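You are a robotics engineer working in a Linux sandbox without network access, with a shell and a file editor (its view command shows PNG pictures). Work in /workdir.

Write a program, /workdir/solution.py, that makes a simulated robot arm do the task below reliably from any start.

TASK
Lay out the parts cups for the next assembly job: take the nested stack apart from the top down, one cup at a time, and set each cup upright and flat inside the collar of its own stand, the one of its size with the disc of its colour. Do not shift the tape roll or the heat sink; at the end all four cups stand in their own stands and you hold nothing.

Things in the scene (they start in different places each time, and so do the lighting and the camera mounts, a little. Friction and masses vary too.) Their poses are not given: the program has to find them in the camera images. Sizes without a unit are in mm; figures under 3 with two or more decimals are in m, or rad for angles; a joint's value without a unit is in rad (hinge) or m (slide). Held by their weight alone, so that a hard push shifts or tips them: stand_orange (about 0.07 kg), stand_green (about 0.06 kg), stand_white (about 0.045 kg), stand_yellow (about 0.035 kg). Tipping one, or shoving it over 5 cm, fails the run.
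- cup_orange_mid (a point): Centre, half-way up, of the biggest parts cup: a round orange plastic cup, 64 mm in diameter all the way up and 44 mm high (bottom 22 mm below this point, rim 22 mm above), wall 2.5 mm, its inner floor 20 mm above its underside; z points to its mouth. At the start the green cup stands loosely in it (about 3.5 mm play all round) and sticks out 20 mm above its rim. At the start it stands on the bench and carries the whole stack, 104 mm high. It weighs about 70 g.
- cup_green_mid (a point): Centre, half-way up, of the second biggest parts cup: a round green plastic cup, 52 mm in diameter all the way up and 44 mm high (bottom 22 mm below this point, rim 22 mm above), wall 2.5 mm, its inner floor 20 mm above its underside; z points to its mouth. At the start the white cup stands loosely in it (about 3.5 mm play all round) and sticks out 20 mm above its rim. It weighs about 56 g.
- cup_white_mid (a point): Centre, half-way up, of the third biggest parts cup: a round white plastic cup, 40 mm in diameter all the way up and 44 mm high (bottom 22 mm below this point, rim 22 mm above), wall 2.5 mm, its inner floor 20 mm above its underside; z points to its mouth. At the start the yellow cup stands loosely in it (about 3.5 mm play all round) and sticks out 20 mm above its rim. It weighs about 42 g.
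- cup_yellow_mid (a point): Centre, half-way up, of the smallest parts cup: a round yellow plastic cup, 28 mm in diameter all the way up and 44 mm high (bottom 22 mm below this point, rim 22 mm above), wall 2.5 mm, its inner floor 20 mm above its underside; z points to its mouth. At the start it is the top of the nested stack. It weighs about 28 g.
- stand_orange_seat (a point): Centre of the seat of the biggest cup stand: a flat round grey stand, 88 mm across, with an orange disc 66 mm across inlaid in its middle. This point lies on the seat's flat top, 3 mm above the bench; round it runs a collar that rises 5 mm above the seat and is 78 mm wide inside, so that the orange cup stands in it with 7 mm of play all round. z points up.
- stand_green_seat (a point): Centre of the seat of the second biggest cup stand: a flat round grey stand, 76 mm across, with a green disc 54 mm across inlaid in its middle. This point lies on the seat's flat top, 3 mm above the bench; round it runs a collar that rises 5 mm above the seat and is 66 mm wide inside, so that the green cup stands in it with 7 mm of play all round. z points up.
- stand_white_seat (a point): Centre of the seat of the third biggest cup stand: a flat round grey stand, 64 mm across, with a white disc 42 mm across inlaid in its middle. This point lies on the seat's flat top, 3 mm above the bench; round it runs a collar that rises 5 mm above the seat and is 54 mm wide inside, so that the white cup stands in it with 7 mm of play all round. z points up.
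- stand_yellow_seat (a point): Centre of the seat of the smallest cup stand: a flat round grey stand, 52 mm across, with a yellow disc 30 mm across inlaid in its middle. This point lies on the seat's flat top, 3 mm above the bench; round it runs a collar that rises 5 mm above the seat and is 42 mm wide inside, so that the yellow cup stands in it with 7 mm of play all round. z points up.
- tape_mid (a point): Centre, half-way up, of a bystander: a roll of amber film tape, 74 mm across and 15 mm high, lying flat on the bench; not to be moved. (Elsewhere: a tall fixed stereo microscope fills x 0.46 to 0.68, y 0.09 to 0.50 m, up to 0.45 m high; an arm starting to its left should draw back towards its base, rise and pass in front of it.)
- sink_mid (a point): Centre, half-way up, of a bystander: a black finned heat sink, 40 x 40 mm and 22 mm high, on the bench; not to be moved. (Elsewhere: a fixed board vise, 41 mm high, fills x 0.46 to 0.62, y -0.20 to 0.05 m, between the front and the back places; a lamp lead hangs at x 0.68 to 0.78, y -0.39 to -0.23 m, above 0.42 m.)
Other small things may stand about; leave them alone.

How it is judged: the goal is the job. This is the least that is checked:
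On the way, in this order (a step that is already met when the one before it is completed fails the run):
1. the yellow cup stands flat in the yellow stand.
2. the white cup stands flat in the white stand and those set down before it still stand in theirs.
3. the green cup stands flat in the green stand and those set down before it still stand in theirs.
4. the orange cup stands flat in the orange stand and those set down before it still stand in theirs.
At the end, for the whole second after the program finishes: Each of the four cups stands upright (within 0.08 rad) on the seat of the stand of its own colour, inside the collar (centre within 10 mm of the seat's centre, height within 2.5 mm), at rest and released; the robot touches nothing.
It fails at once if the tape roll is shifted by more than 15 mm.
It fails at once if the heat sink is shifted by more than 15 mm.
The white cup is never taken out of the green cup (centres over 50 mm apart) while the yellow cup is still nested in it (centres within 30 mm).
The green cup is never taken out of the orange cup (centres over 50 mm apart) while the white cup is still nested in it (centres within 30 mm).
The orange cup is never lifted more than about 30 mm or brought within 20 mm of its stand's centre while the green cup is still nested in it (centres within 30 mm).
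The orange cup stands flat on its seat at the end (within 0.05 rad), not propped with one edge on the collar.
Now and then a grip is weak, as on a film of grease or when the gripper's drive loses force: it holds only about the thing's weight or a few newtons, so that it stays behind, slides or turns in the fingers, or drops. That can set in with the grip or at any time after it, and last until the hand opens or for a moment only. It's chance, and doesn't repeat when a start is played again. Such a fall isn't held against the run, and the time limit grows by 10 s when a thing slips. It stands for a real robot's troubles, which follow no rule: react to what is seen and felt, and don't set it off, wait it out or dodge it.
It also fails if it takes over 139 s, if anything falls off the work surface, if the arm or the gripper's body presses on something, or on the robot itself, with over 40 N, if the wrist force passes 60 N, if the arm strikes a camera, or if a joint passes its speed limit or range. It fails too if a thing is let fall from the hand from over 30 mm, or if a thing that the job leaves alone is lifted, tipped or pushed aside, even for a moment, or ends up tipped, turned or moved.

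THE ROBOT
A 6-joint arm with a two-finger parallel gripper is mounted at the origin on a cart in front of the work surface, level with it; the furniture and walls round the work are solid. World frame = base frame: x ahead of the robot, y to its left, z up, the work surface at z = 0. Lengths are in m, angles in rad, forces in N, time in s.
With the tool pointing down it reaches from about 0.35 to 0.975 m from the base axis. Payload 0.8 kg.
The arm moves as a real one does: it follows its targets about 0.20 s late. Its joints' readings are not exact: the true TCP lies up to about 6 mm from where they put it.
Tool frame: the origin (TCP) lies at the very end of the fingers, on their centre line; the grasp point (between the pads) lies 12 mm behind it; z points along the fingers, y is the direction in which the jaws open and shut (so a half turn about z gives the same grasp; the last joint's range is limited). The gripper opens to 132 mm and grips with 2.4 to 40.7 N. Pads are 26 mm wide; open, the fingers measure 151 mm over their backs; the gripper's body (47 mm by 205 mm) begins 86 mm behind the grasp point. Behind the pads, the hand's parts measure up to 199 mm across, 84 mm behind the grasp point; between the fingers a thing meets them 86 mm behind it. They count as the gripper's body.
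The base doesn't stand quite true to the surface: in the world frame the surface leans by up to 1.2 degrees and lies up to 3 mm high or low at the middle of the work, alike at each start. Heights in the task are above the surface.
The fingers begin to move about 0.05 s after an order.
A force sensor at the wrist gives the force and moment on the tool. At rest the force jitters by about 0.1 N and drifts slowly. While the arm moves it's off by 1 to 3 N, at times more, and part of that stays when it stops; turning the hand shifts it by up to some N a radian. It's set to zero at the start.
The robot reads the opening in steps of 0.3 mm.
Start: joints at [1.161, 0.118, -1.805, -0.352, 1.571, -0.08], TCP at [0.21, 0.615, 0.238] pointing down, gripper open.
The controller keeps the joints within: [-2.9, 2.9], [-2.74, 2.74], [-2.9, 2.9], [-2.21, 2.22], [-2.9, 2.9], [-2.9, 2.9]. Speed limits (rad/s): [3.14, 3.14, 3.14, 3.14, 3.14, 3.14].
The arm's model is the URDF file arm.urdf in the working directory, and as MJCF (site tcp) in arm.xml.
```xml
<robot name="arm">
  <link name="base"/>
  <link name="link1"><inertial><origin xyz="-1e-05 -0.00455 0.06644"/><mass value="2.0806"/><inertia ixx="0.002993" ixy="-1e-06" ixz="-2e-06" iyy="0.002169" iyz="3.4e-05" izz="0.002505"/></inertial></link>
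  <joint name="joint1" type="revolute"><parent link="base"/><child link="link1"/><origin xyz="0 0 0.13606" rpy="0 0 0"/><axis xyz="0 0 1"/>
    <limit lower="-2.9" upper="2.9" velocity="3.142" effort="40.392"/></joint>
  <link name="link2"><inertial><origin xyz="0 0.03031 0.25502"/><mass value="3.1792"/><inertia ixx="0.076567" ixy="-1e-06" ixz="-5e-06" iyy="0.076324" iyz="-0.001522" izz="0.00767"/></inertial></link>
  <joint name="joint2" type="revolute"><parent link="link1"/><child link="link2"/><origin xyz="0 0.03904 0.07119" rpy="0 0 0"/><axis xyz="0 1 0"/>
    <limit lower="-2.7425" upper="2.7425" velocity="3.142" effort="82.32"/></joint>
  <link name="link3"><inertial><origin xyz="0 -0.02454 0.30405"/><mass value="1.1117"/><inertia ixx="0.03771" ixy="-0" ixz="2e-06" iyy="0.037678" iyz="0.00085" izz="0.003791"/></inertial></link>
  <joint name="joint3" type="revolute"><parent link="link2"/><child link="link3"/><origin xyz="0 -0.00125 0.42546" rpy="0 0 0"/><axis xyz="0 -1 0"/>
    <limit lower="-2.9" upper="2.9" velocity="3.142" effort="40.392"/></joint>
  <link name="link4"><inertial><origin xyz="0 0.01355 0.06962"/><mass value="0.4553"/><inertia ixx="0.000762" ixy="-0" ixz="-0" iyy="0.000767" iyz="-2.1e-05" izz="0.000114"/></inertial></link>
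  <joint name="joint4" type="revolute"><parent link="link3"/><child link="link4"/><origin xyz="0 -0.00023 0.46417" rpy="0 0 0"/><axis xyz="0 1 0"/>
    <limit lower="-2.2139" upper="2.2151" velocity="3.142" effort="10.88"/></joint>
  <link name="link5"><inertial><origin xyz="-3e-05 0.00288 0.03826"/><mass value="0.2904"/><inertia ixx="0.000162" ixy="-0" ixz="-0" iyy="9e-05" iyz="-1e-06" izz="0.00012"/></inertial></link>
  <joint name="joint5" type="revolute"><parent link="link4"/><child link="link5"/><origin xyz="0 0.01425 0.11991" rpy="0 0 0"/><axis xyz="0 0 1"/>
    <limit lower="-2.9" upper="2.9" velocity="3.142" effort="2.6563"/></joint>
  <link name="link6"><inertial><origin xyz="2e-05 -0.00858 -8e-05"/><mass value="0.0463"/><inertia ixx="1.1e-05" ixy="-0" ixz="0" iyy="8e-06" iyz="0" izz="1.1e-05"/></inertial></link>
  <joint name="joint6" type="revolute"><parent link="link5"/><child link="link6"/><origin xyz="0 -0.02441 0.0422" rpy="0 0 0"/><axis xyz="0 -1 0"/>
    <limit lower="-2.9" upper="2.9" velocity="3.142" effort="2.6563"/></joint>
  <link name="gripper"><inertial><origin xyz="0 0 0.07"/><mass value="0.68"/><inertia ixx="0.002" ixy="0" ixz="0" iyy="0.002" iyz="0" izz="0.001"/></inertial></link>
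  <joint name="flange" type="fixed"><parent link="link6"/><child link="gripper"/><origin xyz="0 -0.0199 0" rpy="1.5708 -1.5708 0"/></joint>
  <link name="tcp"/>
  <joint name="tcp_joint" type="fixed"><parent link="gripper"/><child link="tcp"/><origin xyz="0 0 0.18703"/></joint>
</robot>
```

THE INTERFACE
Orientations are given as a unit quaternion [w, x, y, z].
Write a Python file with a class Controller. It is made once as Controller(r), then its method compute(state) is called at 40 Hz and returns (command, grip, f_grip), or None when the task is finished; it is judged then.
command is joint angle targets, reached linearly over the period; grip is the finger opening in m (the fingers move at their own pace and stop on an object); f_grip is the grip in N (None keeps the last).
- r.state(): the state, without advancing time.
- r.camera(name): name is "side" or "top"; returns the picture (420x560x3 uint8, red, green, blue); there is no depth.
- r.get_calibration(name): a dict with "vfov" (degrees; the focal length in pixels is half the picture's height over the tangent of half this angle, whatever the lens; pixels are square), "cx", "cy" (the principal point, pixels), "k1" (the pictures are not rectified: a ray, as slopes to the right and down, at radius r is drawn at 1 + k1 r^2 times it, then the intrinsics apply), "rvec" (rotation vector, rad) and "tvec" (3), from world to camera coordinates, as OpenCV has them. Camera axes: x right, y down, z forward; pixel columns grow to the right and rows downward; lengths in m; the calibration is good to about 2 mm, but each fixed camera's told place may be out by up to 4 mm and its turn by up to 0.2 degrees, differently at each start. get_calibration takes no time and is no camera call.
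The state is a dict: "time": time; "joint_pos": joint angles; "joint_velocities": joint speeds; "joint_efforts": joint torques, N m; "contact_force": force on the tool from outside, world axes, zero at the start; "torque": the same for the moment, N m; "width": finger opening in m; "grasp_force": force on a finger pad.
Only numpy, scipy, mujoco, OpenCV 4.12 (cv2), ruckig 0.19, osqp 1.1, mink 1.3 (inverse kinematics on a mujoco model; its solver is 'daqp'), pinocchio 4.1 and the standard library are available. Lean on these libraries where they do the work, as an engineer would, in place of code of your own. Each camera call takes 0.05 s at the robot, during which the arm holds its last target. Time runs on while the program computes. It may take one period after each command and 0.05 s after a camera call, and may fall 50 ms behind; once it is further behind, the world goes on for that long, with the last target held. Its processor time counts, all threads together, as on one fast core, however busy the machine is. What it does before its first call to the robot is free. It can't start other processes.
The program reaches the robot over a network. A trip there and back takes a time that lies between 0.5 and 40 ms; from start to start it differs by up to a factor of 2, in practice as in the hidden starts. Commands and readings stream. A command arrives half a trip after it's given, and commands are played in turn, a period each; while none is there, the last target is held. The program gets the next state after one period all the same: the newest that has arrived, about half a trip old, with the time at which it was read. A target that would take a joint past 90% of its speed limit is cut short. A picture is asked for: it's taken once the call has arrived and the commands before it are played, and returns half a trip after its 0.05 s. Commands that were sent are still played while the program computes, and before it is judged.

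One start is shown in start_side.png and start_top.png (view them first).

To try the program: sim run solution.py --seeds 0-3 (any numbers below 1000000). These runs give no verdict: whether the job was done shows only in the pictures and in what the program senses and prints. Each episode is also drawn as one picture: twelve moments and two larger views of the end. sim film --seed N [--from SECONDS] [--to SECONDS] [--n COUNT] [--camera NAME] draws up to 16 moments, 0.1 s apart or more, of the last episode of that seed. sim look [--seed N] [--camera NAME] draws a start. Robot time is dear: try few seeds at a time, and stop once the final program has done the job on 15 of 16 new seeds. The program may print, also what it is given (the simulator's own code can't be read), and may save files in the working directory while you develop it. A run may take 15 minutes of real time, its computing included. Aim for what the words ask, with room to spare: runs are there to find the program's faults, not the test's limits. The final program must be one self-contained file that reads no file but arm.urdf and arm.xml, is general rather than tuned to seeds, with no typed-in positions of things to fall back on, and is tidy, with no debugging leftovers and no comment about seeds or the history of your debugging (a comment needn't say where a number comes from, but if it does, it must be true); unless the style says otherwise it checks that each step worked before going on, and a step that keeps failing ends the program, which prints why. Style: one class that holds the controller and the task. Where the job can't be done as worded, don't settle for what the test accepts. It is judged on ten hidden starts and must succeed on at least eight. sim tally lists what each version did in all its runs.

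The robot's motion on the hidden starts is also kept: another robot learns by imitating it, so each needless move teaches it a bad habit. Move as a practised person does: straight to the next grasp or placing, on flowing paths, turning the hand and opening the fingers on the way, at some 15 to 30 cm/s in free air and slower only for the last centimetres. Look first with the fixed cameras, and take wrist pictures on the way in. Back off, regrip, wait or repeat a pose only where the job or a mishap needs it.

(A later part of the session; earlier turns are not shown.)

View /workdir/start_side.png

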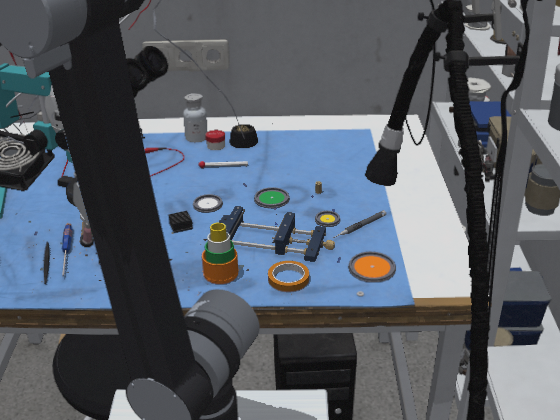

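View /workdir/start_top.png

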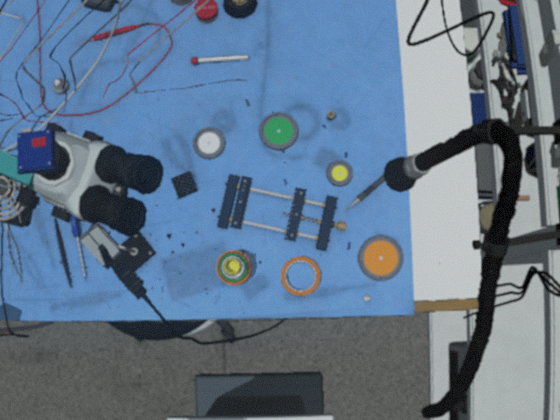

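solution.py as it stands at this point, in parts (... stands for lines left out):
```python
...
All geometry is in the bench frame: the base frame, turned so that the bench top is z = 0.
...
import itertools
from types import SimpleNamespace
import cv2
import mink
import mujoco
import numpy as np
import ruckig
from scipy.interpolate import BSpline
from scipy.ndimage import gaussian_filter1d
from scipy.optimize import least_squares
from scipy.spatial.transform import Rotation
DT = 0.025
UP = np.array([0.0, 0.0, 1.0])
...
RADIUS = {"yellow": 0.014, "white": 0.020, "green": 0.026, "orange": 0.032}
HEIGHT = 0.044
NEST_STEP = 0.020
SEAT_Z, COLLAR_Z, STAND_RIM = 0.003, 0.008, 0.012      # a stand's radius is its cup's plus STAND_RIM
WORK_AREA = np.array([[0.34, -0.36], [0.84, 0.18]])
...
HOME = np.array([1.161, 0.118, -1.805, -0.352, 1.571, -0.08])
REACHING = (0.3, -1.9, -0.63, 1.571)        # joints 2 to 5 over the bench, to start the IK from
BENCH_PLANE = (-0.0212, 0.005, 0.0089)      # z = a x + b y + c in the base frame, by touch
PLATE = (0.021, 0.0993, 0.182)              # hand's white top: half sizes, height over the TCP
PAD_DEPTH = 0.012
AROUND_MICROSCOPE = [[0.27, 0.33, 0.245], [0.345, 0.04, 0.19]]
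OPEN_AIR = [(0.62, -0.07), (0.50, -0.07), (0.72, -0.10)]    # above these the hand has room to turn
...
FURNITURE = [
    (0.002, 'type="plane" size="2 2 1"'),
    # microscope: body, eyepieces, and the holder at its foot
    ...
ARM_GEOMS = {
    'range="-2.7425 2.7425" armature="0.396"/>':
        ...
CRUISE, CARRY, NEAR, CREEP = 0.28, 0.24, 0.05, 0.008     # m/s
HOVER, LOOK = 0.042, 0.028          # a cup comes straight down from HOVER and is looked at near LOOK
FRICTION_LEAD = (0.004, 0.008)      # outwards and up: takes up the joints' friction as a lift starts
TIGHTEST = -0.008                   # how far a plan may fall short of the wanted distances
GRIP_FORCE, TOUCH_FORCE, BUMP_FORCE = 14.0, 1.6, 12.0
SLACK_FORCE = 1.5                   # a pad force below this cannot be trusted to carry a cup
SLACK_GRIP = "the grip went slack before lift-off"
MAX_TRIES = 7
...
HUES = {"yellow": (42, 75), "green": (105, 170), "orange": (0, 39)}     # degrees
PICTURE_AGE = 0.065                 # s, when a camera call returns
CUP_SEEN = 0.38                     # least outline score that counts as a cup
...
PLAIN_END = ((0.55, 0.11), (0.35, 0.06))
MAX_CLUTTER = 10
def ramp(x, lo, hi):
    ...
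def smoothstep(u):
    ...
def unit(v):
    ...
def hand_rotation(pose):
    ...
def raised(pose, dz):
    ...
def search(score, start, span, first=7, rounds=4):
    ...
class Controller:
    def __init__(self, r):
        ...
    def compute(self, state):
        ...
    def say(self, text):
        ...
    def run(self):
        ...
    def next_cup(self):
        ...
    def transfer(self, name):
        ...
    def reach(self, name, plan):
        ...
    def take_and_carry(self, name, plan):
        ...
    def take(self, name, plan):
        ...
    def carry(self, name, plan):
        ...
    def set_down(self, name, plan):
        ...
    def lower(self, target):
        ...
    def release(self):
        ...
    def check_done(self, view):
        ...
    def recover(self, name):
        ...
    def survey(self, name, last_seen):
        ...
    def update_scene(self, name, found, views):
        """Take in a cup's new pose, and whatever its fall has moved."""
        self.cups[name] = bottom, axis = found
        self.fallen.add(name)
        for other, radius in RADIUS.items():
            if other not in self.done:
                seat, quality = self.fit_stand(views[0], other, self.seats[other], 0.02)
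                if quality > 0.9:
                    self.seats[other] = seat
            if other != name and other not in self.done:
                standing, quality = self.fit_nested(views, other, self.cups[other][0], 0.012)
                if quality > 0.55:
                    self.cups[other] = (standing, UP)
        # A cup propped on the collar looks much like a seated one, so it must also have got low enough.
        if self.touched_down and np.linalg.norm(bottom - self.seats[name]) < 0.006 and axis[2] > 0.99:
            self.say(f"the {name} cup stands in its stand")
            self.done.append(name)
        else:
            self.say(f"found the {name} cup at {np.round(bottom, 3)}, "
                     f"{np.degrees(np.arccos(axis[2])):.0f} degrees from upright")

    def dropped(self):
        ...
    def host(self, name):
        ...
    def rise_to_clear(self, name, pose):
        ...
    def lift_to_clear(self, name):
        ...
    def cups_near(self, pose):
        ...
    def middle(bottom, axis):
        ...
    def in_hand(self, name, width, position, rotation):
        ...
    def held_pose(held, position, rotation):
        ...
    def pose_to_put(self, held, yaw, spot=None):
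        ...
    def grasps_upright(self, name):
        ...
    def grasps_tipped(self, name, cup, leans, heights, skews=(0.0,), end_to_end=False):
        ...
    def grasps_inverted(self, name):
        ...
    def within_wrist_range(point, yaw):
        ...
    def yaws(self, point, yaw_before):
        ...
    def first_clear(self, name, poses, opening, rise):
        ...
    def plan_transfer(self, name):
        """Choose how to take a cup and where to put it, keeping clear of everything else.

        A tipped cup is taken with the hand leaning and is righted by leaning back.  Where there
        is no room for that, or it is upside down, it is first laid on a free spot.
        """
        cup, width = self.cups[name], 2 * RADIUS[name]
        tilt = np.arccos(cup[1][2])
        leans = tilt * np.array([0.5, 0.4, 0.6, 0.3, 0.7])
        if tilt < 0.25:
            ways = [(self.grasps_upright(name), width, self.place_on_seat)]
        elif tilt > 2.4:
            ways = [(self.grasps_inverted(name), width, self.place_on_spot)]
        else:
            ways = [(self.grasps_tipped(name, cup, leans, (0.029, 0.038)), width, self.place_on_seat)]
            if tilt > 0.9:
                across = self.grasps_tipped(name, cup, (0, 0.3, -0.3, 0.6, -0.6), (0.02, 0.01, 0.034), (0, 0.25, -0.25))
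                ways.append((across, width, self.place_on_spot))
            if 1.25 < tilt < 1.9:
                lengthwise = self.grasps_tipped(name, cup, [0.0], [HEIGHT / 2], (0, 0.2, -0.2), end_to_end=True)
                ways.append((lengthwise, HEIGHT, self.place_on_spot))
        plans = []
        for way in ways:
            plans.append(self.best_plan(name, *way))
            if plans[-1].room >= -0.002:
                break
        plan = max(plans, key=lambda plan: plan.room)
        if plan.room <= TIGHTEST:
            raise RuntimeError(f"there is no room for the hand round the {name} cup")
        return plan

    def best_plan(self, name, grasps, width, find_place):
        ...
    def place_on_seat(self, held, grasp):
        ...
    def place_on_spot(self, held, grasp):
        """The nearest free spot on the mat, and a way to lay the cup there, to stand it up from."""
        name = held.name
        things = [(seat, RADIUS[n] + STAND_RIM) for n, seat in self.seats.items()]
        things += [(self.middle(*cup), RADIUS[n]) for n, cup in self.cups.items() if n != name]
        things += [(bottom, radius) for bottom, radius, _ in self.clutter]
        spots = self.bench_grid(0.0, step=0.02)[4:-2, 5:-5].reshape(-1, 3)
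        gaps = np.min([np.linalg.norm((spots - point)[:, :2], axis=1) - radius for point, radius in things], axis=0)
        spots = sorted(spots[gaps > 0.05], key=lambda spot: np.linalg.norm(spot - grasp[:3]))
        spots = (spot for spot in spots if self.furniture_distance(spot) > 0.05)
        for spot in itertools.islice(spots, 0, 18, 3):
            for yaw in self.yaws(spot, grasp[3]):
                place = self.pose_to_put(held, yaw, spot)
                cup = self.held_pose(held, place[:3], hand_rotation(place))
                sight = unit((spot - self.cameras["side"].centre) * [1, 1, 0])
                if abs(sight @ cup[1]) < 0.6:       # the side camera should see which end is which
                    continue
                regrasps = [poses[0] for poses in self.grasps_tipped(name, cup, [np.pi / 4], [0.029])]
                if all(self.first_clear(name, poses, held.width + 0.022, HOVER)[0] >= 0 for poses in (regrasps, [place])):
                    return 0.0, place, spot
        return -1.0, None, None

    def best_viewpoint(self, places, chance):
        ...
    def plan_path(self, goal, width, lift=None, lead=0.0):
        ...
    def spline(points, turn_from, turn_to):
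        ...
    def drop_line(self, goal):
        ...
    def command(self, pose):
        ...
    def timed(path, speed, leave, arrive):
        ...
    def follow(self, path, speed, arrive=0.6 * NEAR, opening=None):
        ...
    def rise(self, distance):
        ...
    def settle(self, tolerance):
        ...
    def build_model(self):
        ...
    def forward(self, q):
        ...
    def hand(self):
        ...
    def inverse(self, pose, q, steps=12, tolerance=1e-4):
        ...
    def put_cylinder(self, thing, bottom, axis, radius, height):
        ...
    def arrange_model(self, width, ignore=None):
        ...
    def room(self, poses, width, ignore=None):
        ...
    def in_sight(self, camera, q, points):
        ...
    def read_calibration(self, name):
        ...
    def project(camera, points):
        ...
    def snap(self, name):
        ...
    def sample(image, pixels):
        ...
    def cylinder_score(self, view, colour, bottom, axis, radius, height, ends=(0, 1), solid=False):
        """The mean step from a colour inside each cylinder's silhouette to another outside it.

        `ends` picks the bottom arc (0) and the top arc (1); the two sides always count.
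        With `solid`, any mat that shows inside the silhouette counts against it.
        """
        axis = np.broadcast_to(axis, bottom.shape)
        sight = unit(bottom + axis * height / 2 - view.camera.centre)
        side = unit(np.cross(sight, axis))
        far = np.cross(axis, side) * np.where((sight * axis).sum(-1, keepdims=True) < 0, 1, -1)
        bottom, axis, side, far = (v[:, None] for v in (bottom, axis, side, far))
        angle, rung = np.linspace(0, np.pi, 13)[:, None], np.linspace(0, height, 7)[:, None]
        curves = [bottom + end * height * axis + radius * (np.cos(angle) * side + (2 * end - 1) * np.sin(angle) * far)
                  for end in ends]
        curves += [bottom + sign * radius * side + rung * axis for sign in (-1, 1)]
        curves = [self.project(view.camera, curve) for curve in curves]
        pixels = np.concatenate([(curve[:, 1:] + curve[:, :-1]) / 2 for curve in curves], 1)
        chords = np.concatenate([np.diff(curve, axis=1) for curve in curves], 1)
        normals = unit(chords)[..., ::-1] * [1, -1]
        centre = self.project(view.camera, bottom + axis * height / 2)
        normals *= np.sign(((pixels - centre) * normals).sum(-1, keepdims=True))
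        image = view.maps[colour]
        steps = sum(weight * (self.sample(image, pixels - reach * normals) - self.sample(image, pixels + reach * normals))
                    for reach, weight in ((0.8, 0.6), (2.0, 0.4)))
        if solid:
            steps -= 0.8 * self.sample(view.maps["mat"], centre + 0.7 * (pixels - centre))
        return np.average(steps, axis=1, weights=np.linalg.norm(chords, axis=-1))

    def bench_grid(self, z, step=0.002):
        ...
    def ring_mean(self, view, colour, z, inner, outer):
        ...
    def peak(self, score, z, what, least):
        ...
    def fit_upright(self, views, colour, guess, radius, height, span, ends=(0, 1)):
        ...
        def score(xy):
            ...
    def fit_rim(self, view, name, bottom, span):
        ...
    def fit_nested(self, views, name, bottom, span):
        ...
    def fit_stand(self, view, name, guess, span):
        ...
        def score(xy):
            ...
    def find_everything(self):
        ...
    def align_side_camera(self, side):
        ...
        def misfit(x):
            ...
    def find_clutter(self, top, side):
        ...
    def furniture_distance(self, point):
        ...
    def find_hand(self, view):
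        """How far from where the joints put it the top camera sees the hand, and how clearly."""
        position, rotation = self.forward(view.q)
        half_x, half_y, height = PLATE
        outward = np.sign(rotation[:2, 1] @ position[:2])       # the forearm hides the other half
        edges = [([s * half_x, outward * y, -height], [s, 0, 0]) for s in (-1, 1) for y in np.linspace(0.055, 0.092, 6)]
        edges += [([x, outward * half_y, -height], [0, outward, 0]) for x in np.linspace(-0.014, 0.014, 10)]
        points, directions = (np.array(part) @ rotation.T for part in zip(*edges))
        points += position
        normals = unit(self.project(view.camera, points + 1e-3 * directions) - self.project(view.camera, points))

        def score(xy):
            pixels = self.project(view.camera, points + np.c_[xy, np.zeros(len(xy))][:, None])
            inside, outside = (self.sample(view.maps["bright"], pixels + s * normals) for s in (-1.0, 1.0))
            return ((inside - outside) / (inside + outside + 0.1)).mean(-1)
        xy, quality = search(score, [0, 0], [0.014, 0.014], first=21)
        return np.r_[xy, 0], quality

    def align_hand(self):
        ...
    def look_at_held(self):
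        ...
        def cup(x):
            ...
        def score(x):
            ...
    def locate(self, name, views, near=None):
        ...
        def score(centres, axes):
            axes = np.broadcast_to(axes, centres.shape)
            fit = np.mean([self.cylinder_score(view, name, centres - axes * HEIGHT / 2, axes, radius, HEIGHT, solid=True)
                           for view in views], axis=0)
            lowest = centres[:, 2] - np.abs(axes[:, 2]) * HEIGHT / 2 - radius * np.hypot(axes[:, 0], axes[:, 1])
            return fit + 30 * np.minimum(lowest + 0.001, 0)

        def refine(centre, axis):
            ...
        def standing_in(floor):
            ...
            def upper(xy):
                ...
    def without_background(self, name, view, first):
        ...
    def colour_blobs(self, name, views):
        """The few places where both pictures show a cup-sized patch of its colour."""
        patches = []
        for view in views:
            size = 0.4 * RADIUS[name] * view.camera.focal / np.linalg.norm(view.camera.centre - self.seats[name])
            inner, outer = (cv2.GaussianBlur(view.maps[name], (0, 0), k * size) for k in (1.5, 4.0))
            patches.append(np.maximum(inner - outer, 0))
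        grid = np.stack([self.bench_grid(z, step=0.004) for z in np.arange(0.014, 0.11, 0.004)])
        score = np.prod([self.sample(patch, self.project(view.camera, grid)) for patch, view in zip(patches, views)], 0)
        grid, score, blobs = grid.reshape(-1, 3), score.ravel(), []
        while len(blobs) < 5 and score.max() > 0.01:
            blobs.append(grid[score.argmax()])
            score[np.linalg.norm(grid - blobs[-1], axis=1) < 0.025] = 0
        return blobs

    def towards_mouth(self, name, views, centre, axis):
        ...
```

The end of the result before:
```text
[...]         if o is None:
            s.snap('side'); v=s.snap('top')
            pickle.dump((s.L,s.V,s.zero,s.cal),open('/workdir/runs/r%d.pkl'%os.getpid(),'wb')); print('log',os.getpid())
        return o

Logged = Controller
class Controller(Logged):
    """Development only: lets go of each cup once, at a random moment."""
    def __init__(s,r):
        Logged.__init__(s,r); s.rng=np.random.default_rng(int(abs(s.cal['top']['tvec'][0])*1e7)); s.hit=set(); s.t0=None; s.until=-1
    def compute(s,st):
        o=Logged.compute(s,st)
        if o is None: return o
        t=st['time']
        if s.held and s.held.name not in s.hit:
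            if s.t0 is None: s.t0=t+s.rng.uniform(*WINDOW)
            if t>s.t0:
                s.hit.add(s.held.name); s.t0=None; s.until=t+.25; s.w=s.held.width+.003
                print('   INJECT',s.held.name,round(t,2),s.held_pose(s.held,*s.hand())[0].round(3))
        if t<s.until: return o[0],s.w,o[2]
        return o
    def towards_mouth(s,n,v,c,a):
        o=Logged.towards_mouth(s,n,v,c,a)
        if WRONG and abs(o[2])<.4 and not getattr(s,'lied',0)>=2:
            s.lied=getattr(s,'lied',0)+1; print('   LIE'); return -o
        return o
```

```bash
cd /workdir && python - <<'E'
s=open('solution.py').read()
def rep(a,b):
    global s
    assert s.count(a)==1,a
    s=s.replace(a,b)
rep("for other, radius in RADIUS.items():\n            if other not in self.done:","for other in RADIUS:\n            if other not in self.done:")
rep("""                across = self.grasps_tipped(name, cup, (0, 0.3, -0.3, 0.6, -0.6), (0.02, 0.01, 0.034), (0, 0.25, -0.25))
""","""                across = self.grasps_tipped(name, cup, (0, 0.3, -0.3, 0.6, -0.6), (0.02, 0.01, 0.034),
                                            (0, 0.25, -0.25))
""")
rep("""                if all(self.first_clear(name, poses, held.width + 0.022, HOVER)[0] >= 0 for poses in (regrasps, [place])):
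""","""                opening = held.width + 0.022
                if all(self.first_clear(name, poses, opening, HOVER)[0] >= 0 for poses in (regrasps, [place])):
""")
rep("""        steps = sum(weight * (self.sample(image, pixels - reach * normals) - self.sample(image, pixels + reach * normals))
                    for reach, weight in ((0.8, 0.6), (2.0, 0.4)))
""","""        steps = sum(weight * (self.sample(image, pixels - gap * normals) - self.sample(image, pixels + gap * normals))
                    for gap, weight in ((0.8, 0.6), (2.0, 0.4)))
""")
rep("""        edges = [([s * half_x, outward * y, -height], [s, 0, 0]) for s in (-1, 1) for y in np.linspace(0.055, 0.092, 6)]
""","""        edges = [([s * half_x, outward * y, -height], [s, 0, 0])
                 for s in (-1, 1) for y in np.linspace(0.055, 0.092, 6)]
""")
rep("""            fit = np.mean([self.cylinder_score(view, name, centres - axes * HEIGHT / 2, axes, radius, HEIGHT, solid=True)
                           for view in views], axis=0)
""","""            bottoms = centres - axes * HEIGHT / 2
            fit = np.mean([self.cylinder_score(view, name, bottoms, axes, radius, HEIGHT, solid=True)
                           for view in views], axis=0)
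""")
rep("""        score = np.prod([self.sample(patch, self.project(view.camera, grid)) for patch, view in zip(patches, views)], 0)
""","""        score = np.prod([self.sample(patch, self.project(view.camera, grid))
                         for patch, view in zip(patches, views)], axis=0)
""")
open('solution.py','w').write(s)
E
awk 'length>119{print FNR}' solution.py; python -m pyflakes solution.py 2>&1 | head; time python off.py | tail -15; time python fake.py | tail -20; sim tally | tail -30
```

```text
    [([0.402, -0.125], 0.038, 0.023), ([0.372, -0.228], 0.006, 0.023), ([0.582, 0.121], 0.025, 0.023), ([0.725, -0.173], 0.009, 0.034), ([0.78, -0.178], 0.023, 0.075)]
0.18 [[-0.2, -0.6], [0.6, 0.8], [-0.1, -0.2], [0.1, 0.2]] [0.81, 0.76, 0.65, 0.83] [[-1.4, 2.1], [-1.3, 0.9], [-1.5, 0.4]]
    [([0.368, -0.227], 0.005, 0.022), ([0.416, -0.119], 0.038, 0.023), ([0.581, 0.122], 0.023, 0.023), ([0.72, -0.173], 0.009, 0.034), ([0.775, -0.179], 0.022, 0.075)]
0.20 [[0.9, -0.3], [-0.1, 0.1], [-0.2, -0.2], [-0.4, 0.5]] [0.87, 0.69, 0.85, 0.87] [[-3.0, 0.6], [-2.7, 1.2], [-1.7, 0.1]]
    [([0.374, -0.231], 0.005, 0.022), ([0.41, -0.12], 0.038, 0.023), ([0.602, 0.113], 0.023, 0.023), ([0.728, -0.174], 0.007, 0.029), ([0.784, -0.18], 0.023, 0.075)]
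0.21 [[-0.5, 0.3], [1.3, -0.5], [0.7, -0.1], [-0.8, 0.1]] [0.65, 0.52, 0.68, 0.94] [[-2.6, 0.4], [-0.8, 0.3], [-1.4, 1.0]]
    [([0.375, -0.228], 0.005, 0.021), ([0.416, -0.129], 0.038, 0.023), ([0.601, 0.109], 0.025, 0.023), ([0.728, -0.172], 0.009, 0.023)]
0.20 [[-0.1, -0.1], [1.1, 0.1], [-0.2, -0.2], [-0.3, -0.1]] [0.85, 0.81, 0.85, 0.9] [[-2.7, -2.8], [-1.9, -1.4], [-0.7, -1.3]]
    [([0.371, -0.229], 0.006, 0.023), ([0.406, -0.122], 0.038, 0.023), ([0.58, 0.127], 0.025, 0.023), ([0.725, -0.175], 0.009, 0.034), ([0.782, -0.18], 0.023, 0.075)]
0.20 [[0.5, 0.3], [0.5, 0.2], [1.0, 0.1], [-1.3, -0.2]] [0.77, 0.79, 0.81, 0.9] [[-3.0, 1.6], [-2.8, 1.6], [-1.7, 1.7]]
    [([0.408, -0.132], 0.039, 0.023), ([0.378, -0.227], 0.005, 0.022), ([0.588, 0.111], 0.025, 0.023), ([0.73, -0.172], 0.009, 0.036), ([0.787, -0.176], 0.024, 0.075)]
0.21 [[-0.5, 0.1], [-0.2, -0.1], [0.4, -0.3], [0.2, 0.1]] [0.89, 0.85, 0.77, 0.86] [[-2.6, -2.6], [-5.4, -2.7], [-2.5, -1.9]]
    [([0.373, -0.226], 0.005, 0.021), ([0.404, -0.128], 0.038, 0.023), ([0.59, 0.123], 0.022, 0.023), ([0.726, -0.171], 0.009, 0.023)]
0.20 [[-0.1, 0.5], [-0.2, -0.1], [0.2, 0.5], [-0.2, -0.6]] [0.67, 0.74, 0.63, 0.77] [[-1.3, -1.1], [0.2, -1.1], [-0.7, -0.6]]
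    [([0.395, -0.116], 0.038, 0.023), ([0.367, -0.23], 0.005, 0.022), ([0.578, 0.104], 0.024, 0.023), ([0.72, -0.174], 0.009, 0.023)]
Giving up at 22.2 s: the yellow cup is not in its stand after 7 tries
2 [0.44 0.02] t=22.2 [] cpu [0.22] med 0.0001 qd [0.8 1.  0.5 0.6 0.  0.9] [([-0.09, 0.0], 0.44, 0.002, 0.022), ([-0.09, 0.0], 0.44, 0.002, 0.022), ([-0.09, 0.0], 0.44, 0.002, 0.022), ([-0.09, 0.0], 0.44, 0.002, 0.022), ([-0.09, 0.0], 0.44, 0.002, 0.022), ([-0.09, 0.0], 0.44, 0.002, 0.022), ([-0.09, 0.0], 0.44, 0.002, 0.022)]
Giving up at 23.0 s: the yellow cup is not in its stand after 7 tries
3 [0.68 0.05] t=23.0 [] cpu [0.23 0.03] med 0.0001 qd [0.8 0.9 0.7 0.5 0.3 0.9] [([-0.09, 0.12], -0.09, 0.004, 0.022), ([-0.09, 0.0], -0.09, -0.001, 0.022), ([-0.09, 0.0], -0.09, -0.001, 0.022), ([-0.09, 0.0], -0.09, -0.001, 0.022), ([-0.09, 0.0], -0.09, -0.001, 0.022), ([-0.09, 0.0], -0.09, -0.001, 0.022), ([-0.09, 0.0], -0.09, -0.001, 0.022)]
Giving up at 23.0 s: the yellow cup is not in its stand after 7 tries
4 [ 0.69 -0.07] t=23.0 [] cpu [0.23] med 0.0001 qd [0.8 0.8 0.6 0.4 0.  0.8] [([-0.18, 0.0], -0.18, 0.004, 0.022), ([-0.18, 0.0], -0.18, 0.004, 0.022), ([-0.18, 0.0], -0.18, 0.004, 0.022), ([-0.18, 0.0], -0.18, 0.004, 0.022), ([-0.18, 0.0], -0.18, 0.004, 0.022), ([-0.18, 0.0], -0.18, 0.004, 0.022), ([-0.18, 0.0], -0.18, 0.004, 0.022)]
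Giving up at 22.9 s: the yellow cup is not in its stand after 7 tries
5 [ 0.46 -0.25] t=23.0 [] cpu [0.23] med 0.0001 qd [0.8 0.6 0.5 0.4 0.  0.8] [([-0.33, 0.0], -0.1, 0.002, 0.022), ([-0.33, 0.0], -0.1, 0.003, 0.022), ([-0.33, 0.0], -0.1, 0.003, 0.022), ([-0.33, 0.0], -0.1, 0.003, 0.022), ([-0.33, 0.0], -0.1, 0.003, 0.022), ([-0.33, 0.0], -0.1, 0.003, 0.022), ([-0.33, 0.0], -0.1, 0.003, 0.022)]
Giving up at 22.2 s: the yellow cup is not in its stand after 7 tries
6 [0.44 0.02] t=22.2 [] cpu [0.2] med 0.0001 qd [0.8 1.  0.5 0.6 0.  0.9] [([-0.09, 0.0], -0.09, 0.004, 0.022), ([-0.09, 0.0], -0.09, 0.003, 0.022), ([-0.09, 0.0], -0.09, 0.003, 0.022), ([-0.09, 0.0], -0.09, 0.003, 0.022), ([-0.09, 0.0], -0.09, 0.003, 0.022), ([-0.09, 0.0], -0.09, 0.003, 0.022), ([-0.09, 0.0], -0.09, 0.003, 0.022)]
Giving up at 22.8 s: the yellow cup is not in its stand after 7 tries
7 [0.69 0.06] t=22.9 [] cpu [0.25 0.14 0.12 0.03 0.13 0.14 0.03 0.12 0.12 0.03 0.14 0.13 0.03 0.15 0.15 0.03 0.13 0.15 0.13 0.14] med 0.0001 qd [0.8 0.9 0.6 0.4 0.1 0.9] [([-0.07, 0.12], -0.74, 0.0, 0.022), ([-0.07, 0.12], -0.74, 0.0, 0.022), ([-0.07, 0.12], -0.74, 0.0, 0.022), ([-0.07, 0.12], -0.74, 0.0, 0.022), ([-0.07, 0.12], -0.74, 0.0, 0.022), ([-0.07, 0.12], -0.74, 0.0, 0.022), ([-0.07, 0.12], -0.74, 0.0, 0.022)]
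Giving up at 23.0 s: the yellow cup is not in its stand after 7 tries
8 [0.69 0.05] t=23.0 [] cpu [0.23] med 0.0001 qd [0.8 0.9 0.7 0.5 0.  0.9] [([-0.1, 0.0], -0.1, -0.0, 0.022), ([-0.1, 0.0], -0.1, -0.0, 0.022), ([-0.1, 0.0], -0.1, -0.0, 0.022), ([-0.1, 0.0], -0.1, -0.0, 0.022), ([-0.1, 0.0], -0.1, -0.0, 0.022), ([-0.1, 0.0], -0.1, -0.0, 0.022), ([-0.1, 0.0], -0.1, -0.0, 0.022)]
Giving up at 22.9 s: the yellow cup is not in its stand after 7 tries
9 [ 0.45 -0.26] t=23.0 [] cpu [0.2  0.07 0.06 0.06 0.06 0.06 0.06 0.06 0.06 0.06 0.06 0.06 0.07 0.06 0.06] med 0.0001 qd [0.8 0.6 0.5 0.4 0.  0.8] [([-0.33, 0.0], -0.33, 0.003, 0.022), ([-0.33, 0.0], -0.33, 0.003, 0.022), ([-0.33, 0.0], -0.33, 0.003, 0.022), ([-0.33, 0.0], -0.33, 0.003, 0.022), ([-0.33, 0.0], -0.33, 0.003, 0.022), ([-0.33, 0.0], -0.33, 0.003, 0.022), ([-0.33, 0.0], -0.33, 0.003, 0.022)]
Giving up at 23.0 s: the yellow cup is not in its stand after 7 tries
10 [0.69 0.05] t=23.0 [] cpu [0.22 0.03 0.03 0.03] med 0.0001 qd [0.8 0.9 0.7 0.5 0.  0.9] [([-0.11, 0.0], 0.42, 0.0, 0.022), ([-0.11, 0.0], 0.42, -0.0, 0.022), ([-0.11, 0.0], 0.42, -0.0, 0.022), ([-0.11, 0.0], 0.42, -0.0, 0.022), ([-0.11, 0.0], 0.42, -0.0, 0.022), ([-0.11, 0.0], 0.42, -0.0, 0.022), ([-0.11, 0.0], 0.42, -0.0, 0.022)]
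Giving up at 22.2 s: the yellow cup is not in its stand after 7 tries
11 [0.43 0.02] t=22.2 [] cpu [0.19] med 0.0001 qd [0.8 1.  0.5 0.7 0.  0.9] [([-0.09, 0.0], -0.09, 0.003, 0.022), ([-0.09, 0.0], -0.09, 0.003, 0.022), ([-0.09, 0.0], -0.09, 0.003, 0.022), ([-0.09, 0.0], -0.09, 0.003, 0.022), ([-0.09, 0.0], -0.09, 0.003, 0.022), ([-0.09, 0.0], -0.09, 0.003, 0.022), ([-0.09, 0.0], -0.09, 0.003, 0.022)]
version 1, grab.py: 2 runs, on seeds 0-1; peak wrist force 0 N, highest fall 0 mm, largest shift of a thing to be left alone 0 mm
version 2, grab.py: 10 runs, on seeds 2-11; peak wrist force 0 N, highest fall 0 mm, largest shift of a thing to be left alone 0 mm
version 3, probe.py: 1 runs, on seeds 0; peak wrist force 33 N, highest fall 0 mm, largest shift of a thing to be left alone 0 mm
version 4, dev.py: 3 runs, on seeds 0-2; peak wrist force 5 N, highest fall 0 mm, largest shift of a thing to be left alone 0 mm
version 5, dev.py: 6 runs, on seeds 2-7; peak wrist force 3 N, highest fall 0 mm, largest shift of a thing to be left alone 0 mm
version 6, devi.py: 4 runs, on seeds 8-11; peak wrist force 7 N, highest fall 66 mm, largest shift of a thing to be left alone 0 mm
version 7, devi.py: 4 runs, on seeds 10-13; peak wrist force 32 N, highest fall 67 mm, largest shift of a thing to be left alone 0 mm
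version 8, devi.py: 4 runs, on seeds 13-16; peak wrist force 2 N, highest fall 95 mm, largest shift of a thing to be left alone 0 mm
The program as it stands hasn't run.

real	0m4.017s
user	0m4.182s
sys	0m0.303s

real	0m9.681s
user	0m10.136s
sys	0m0.276s
```

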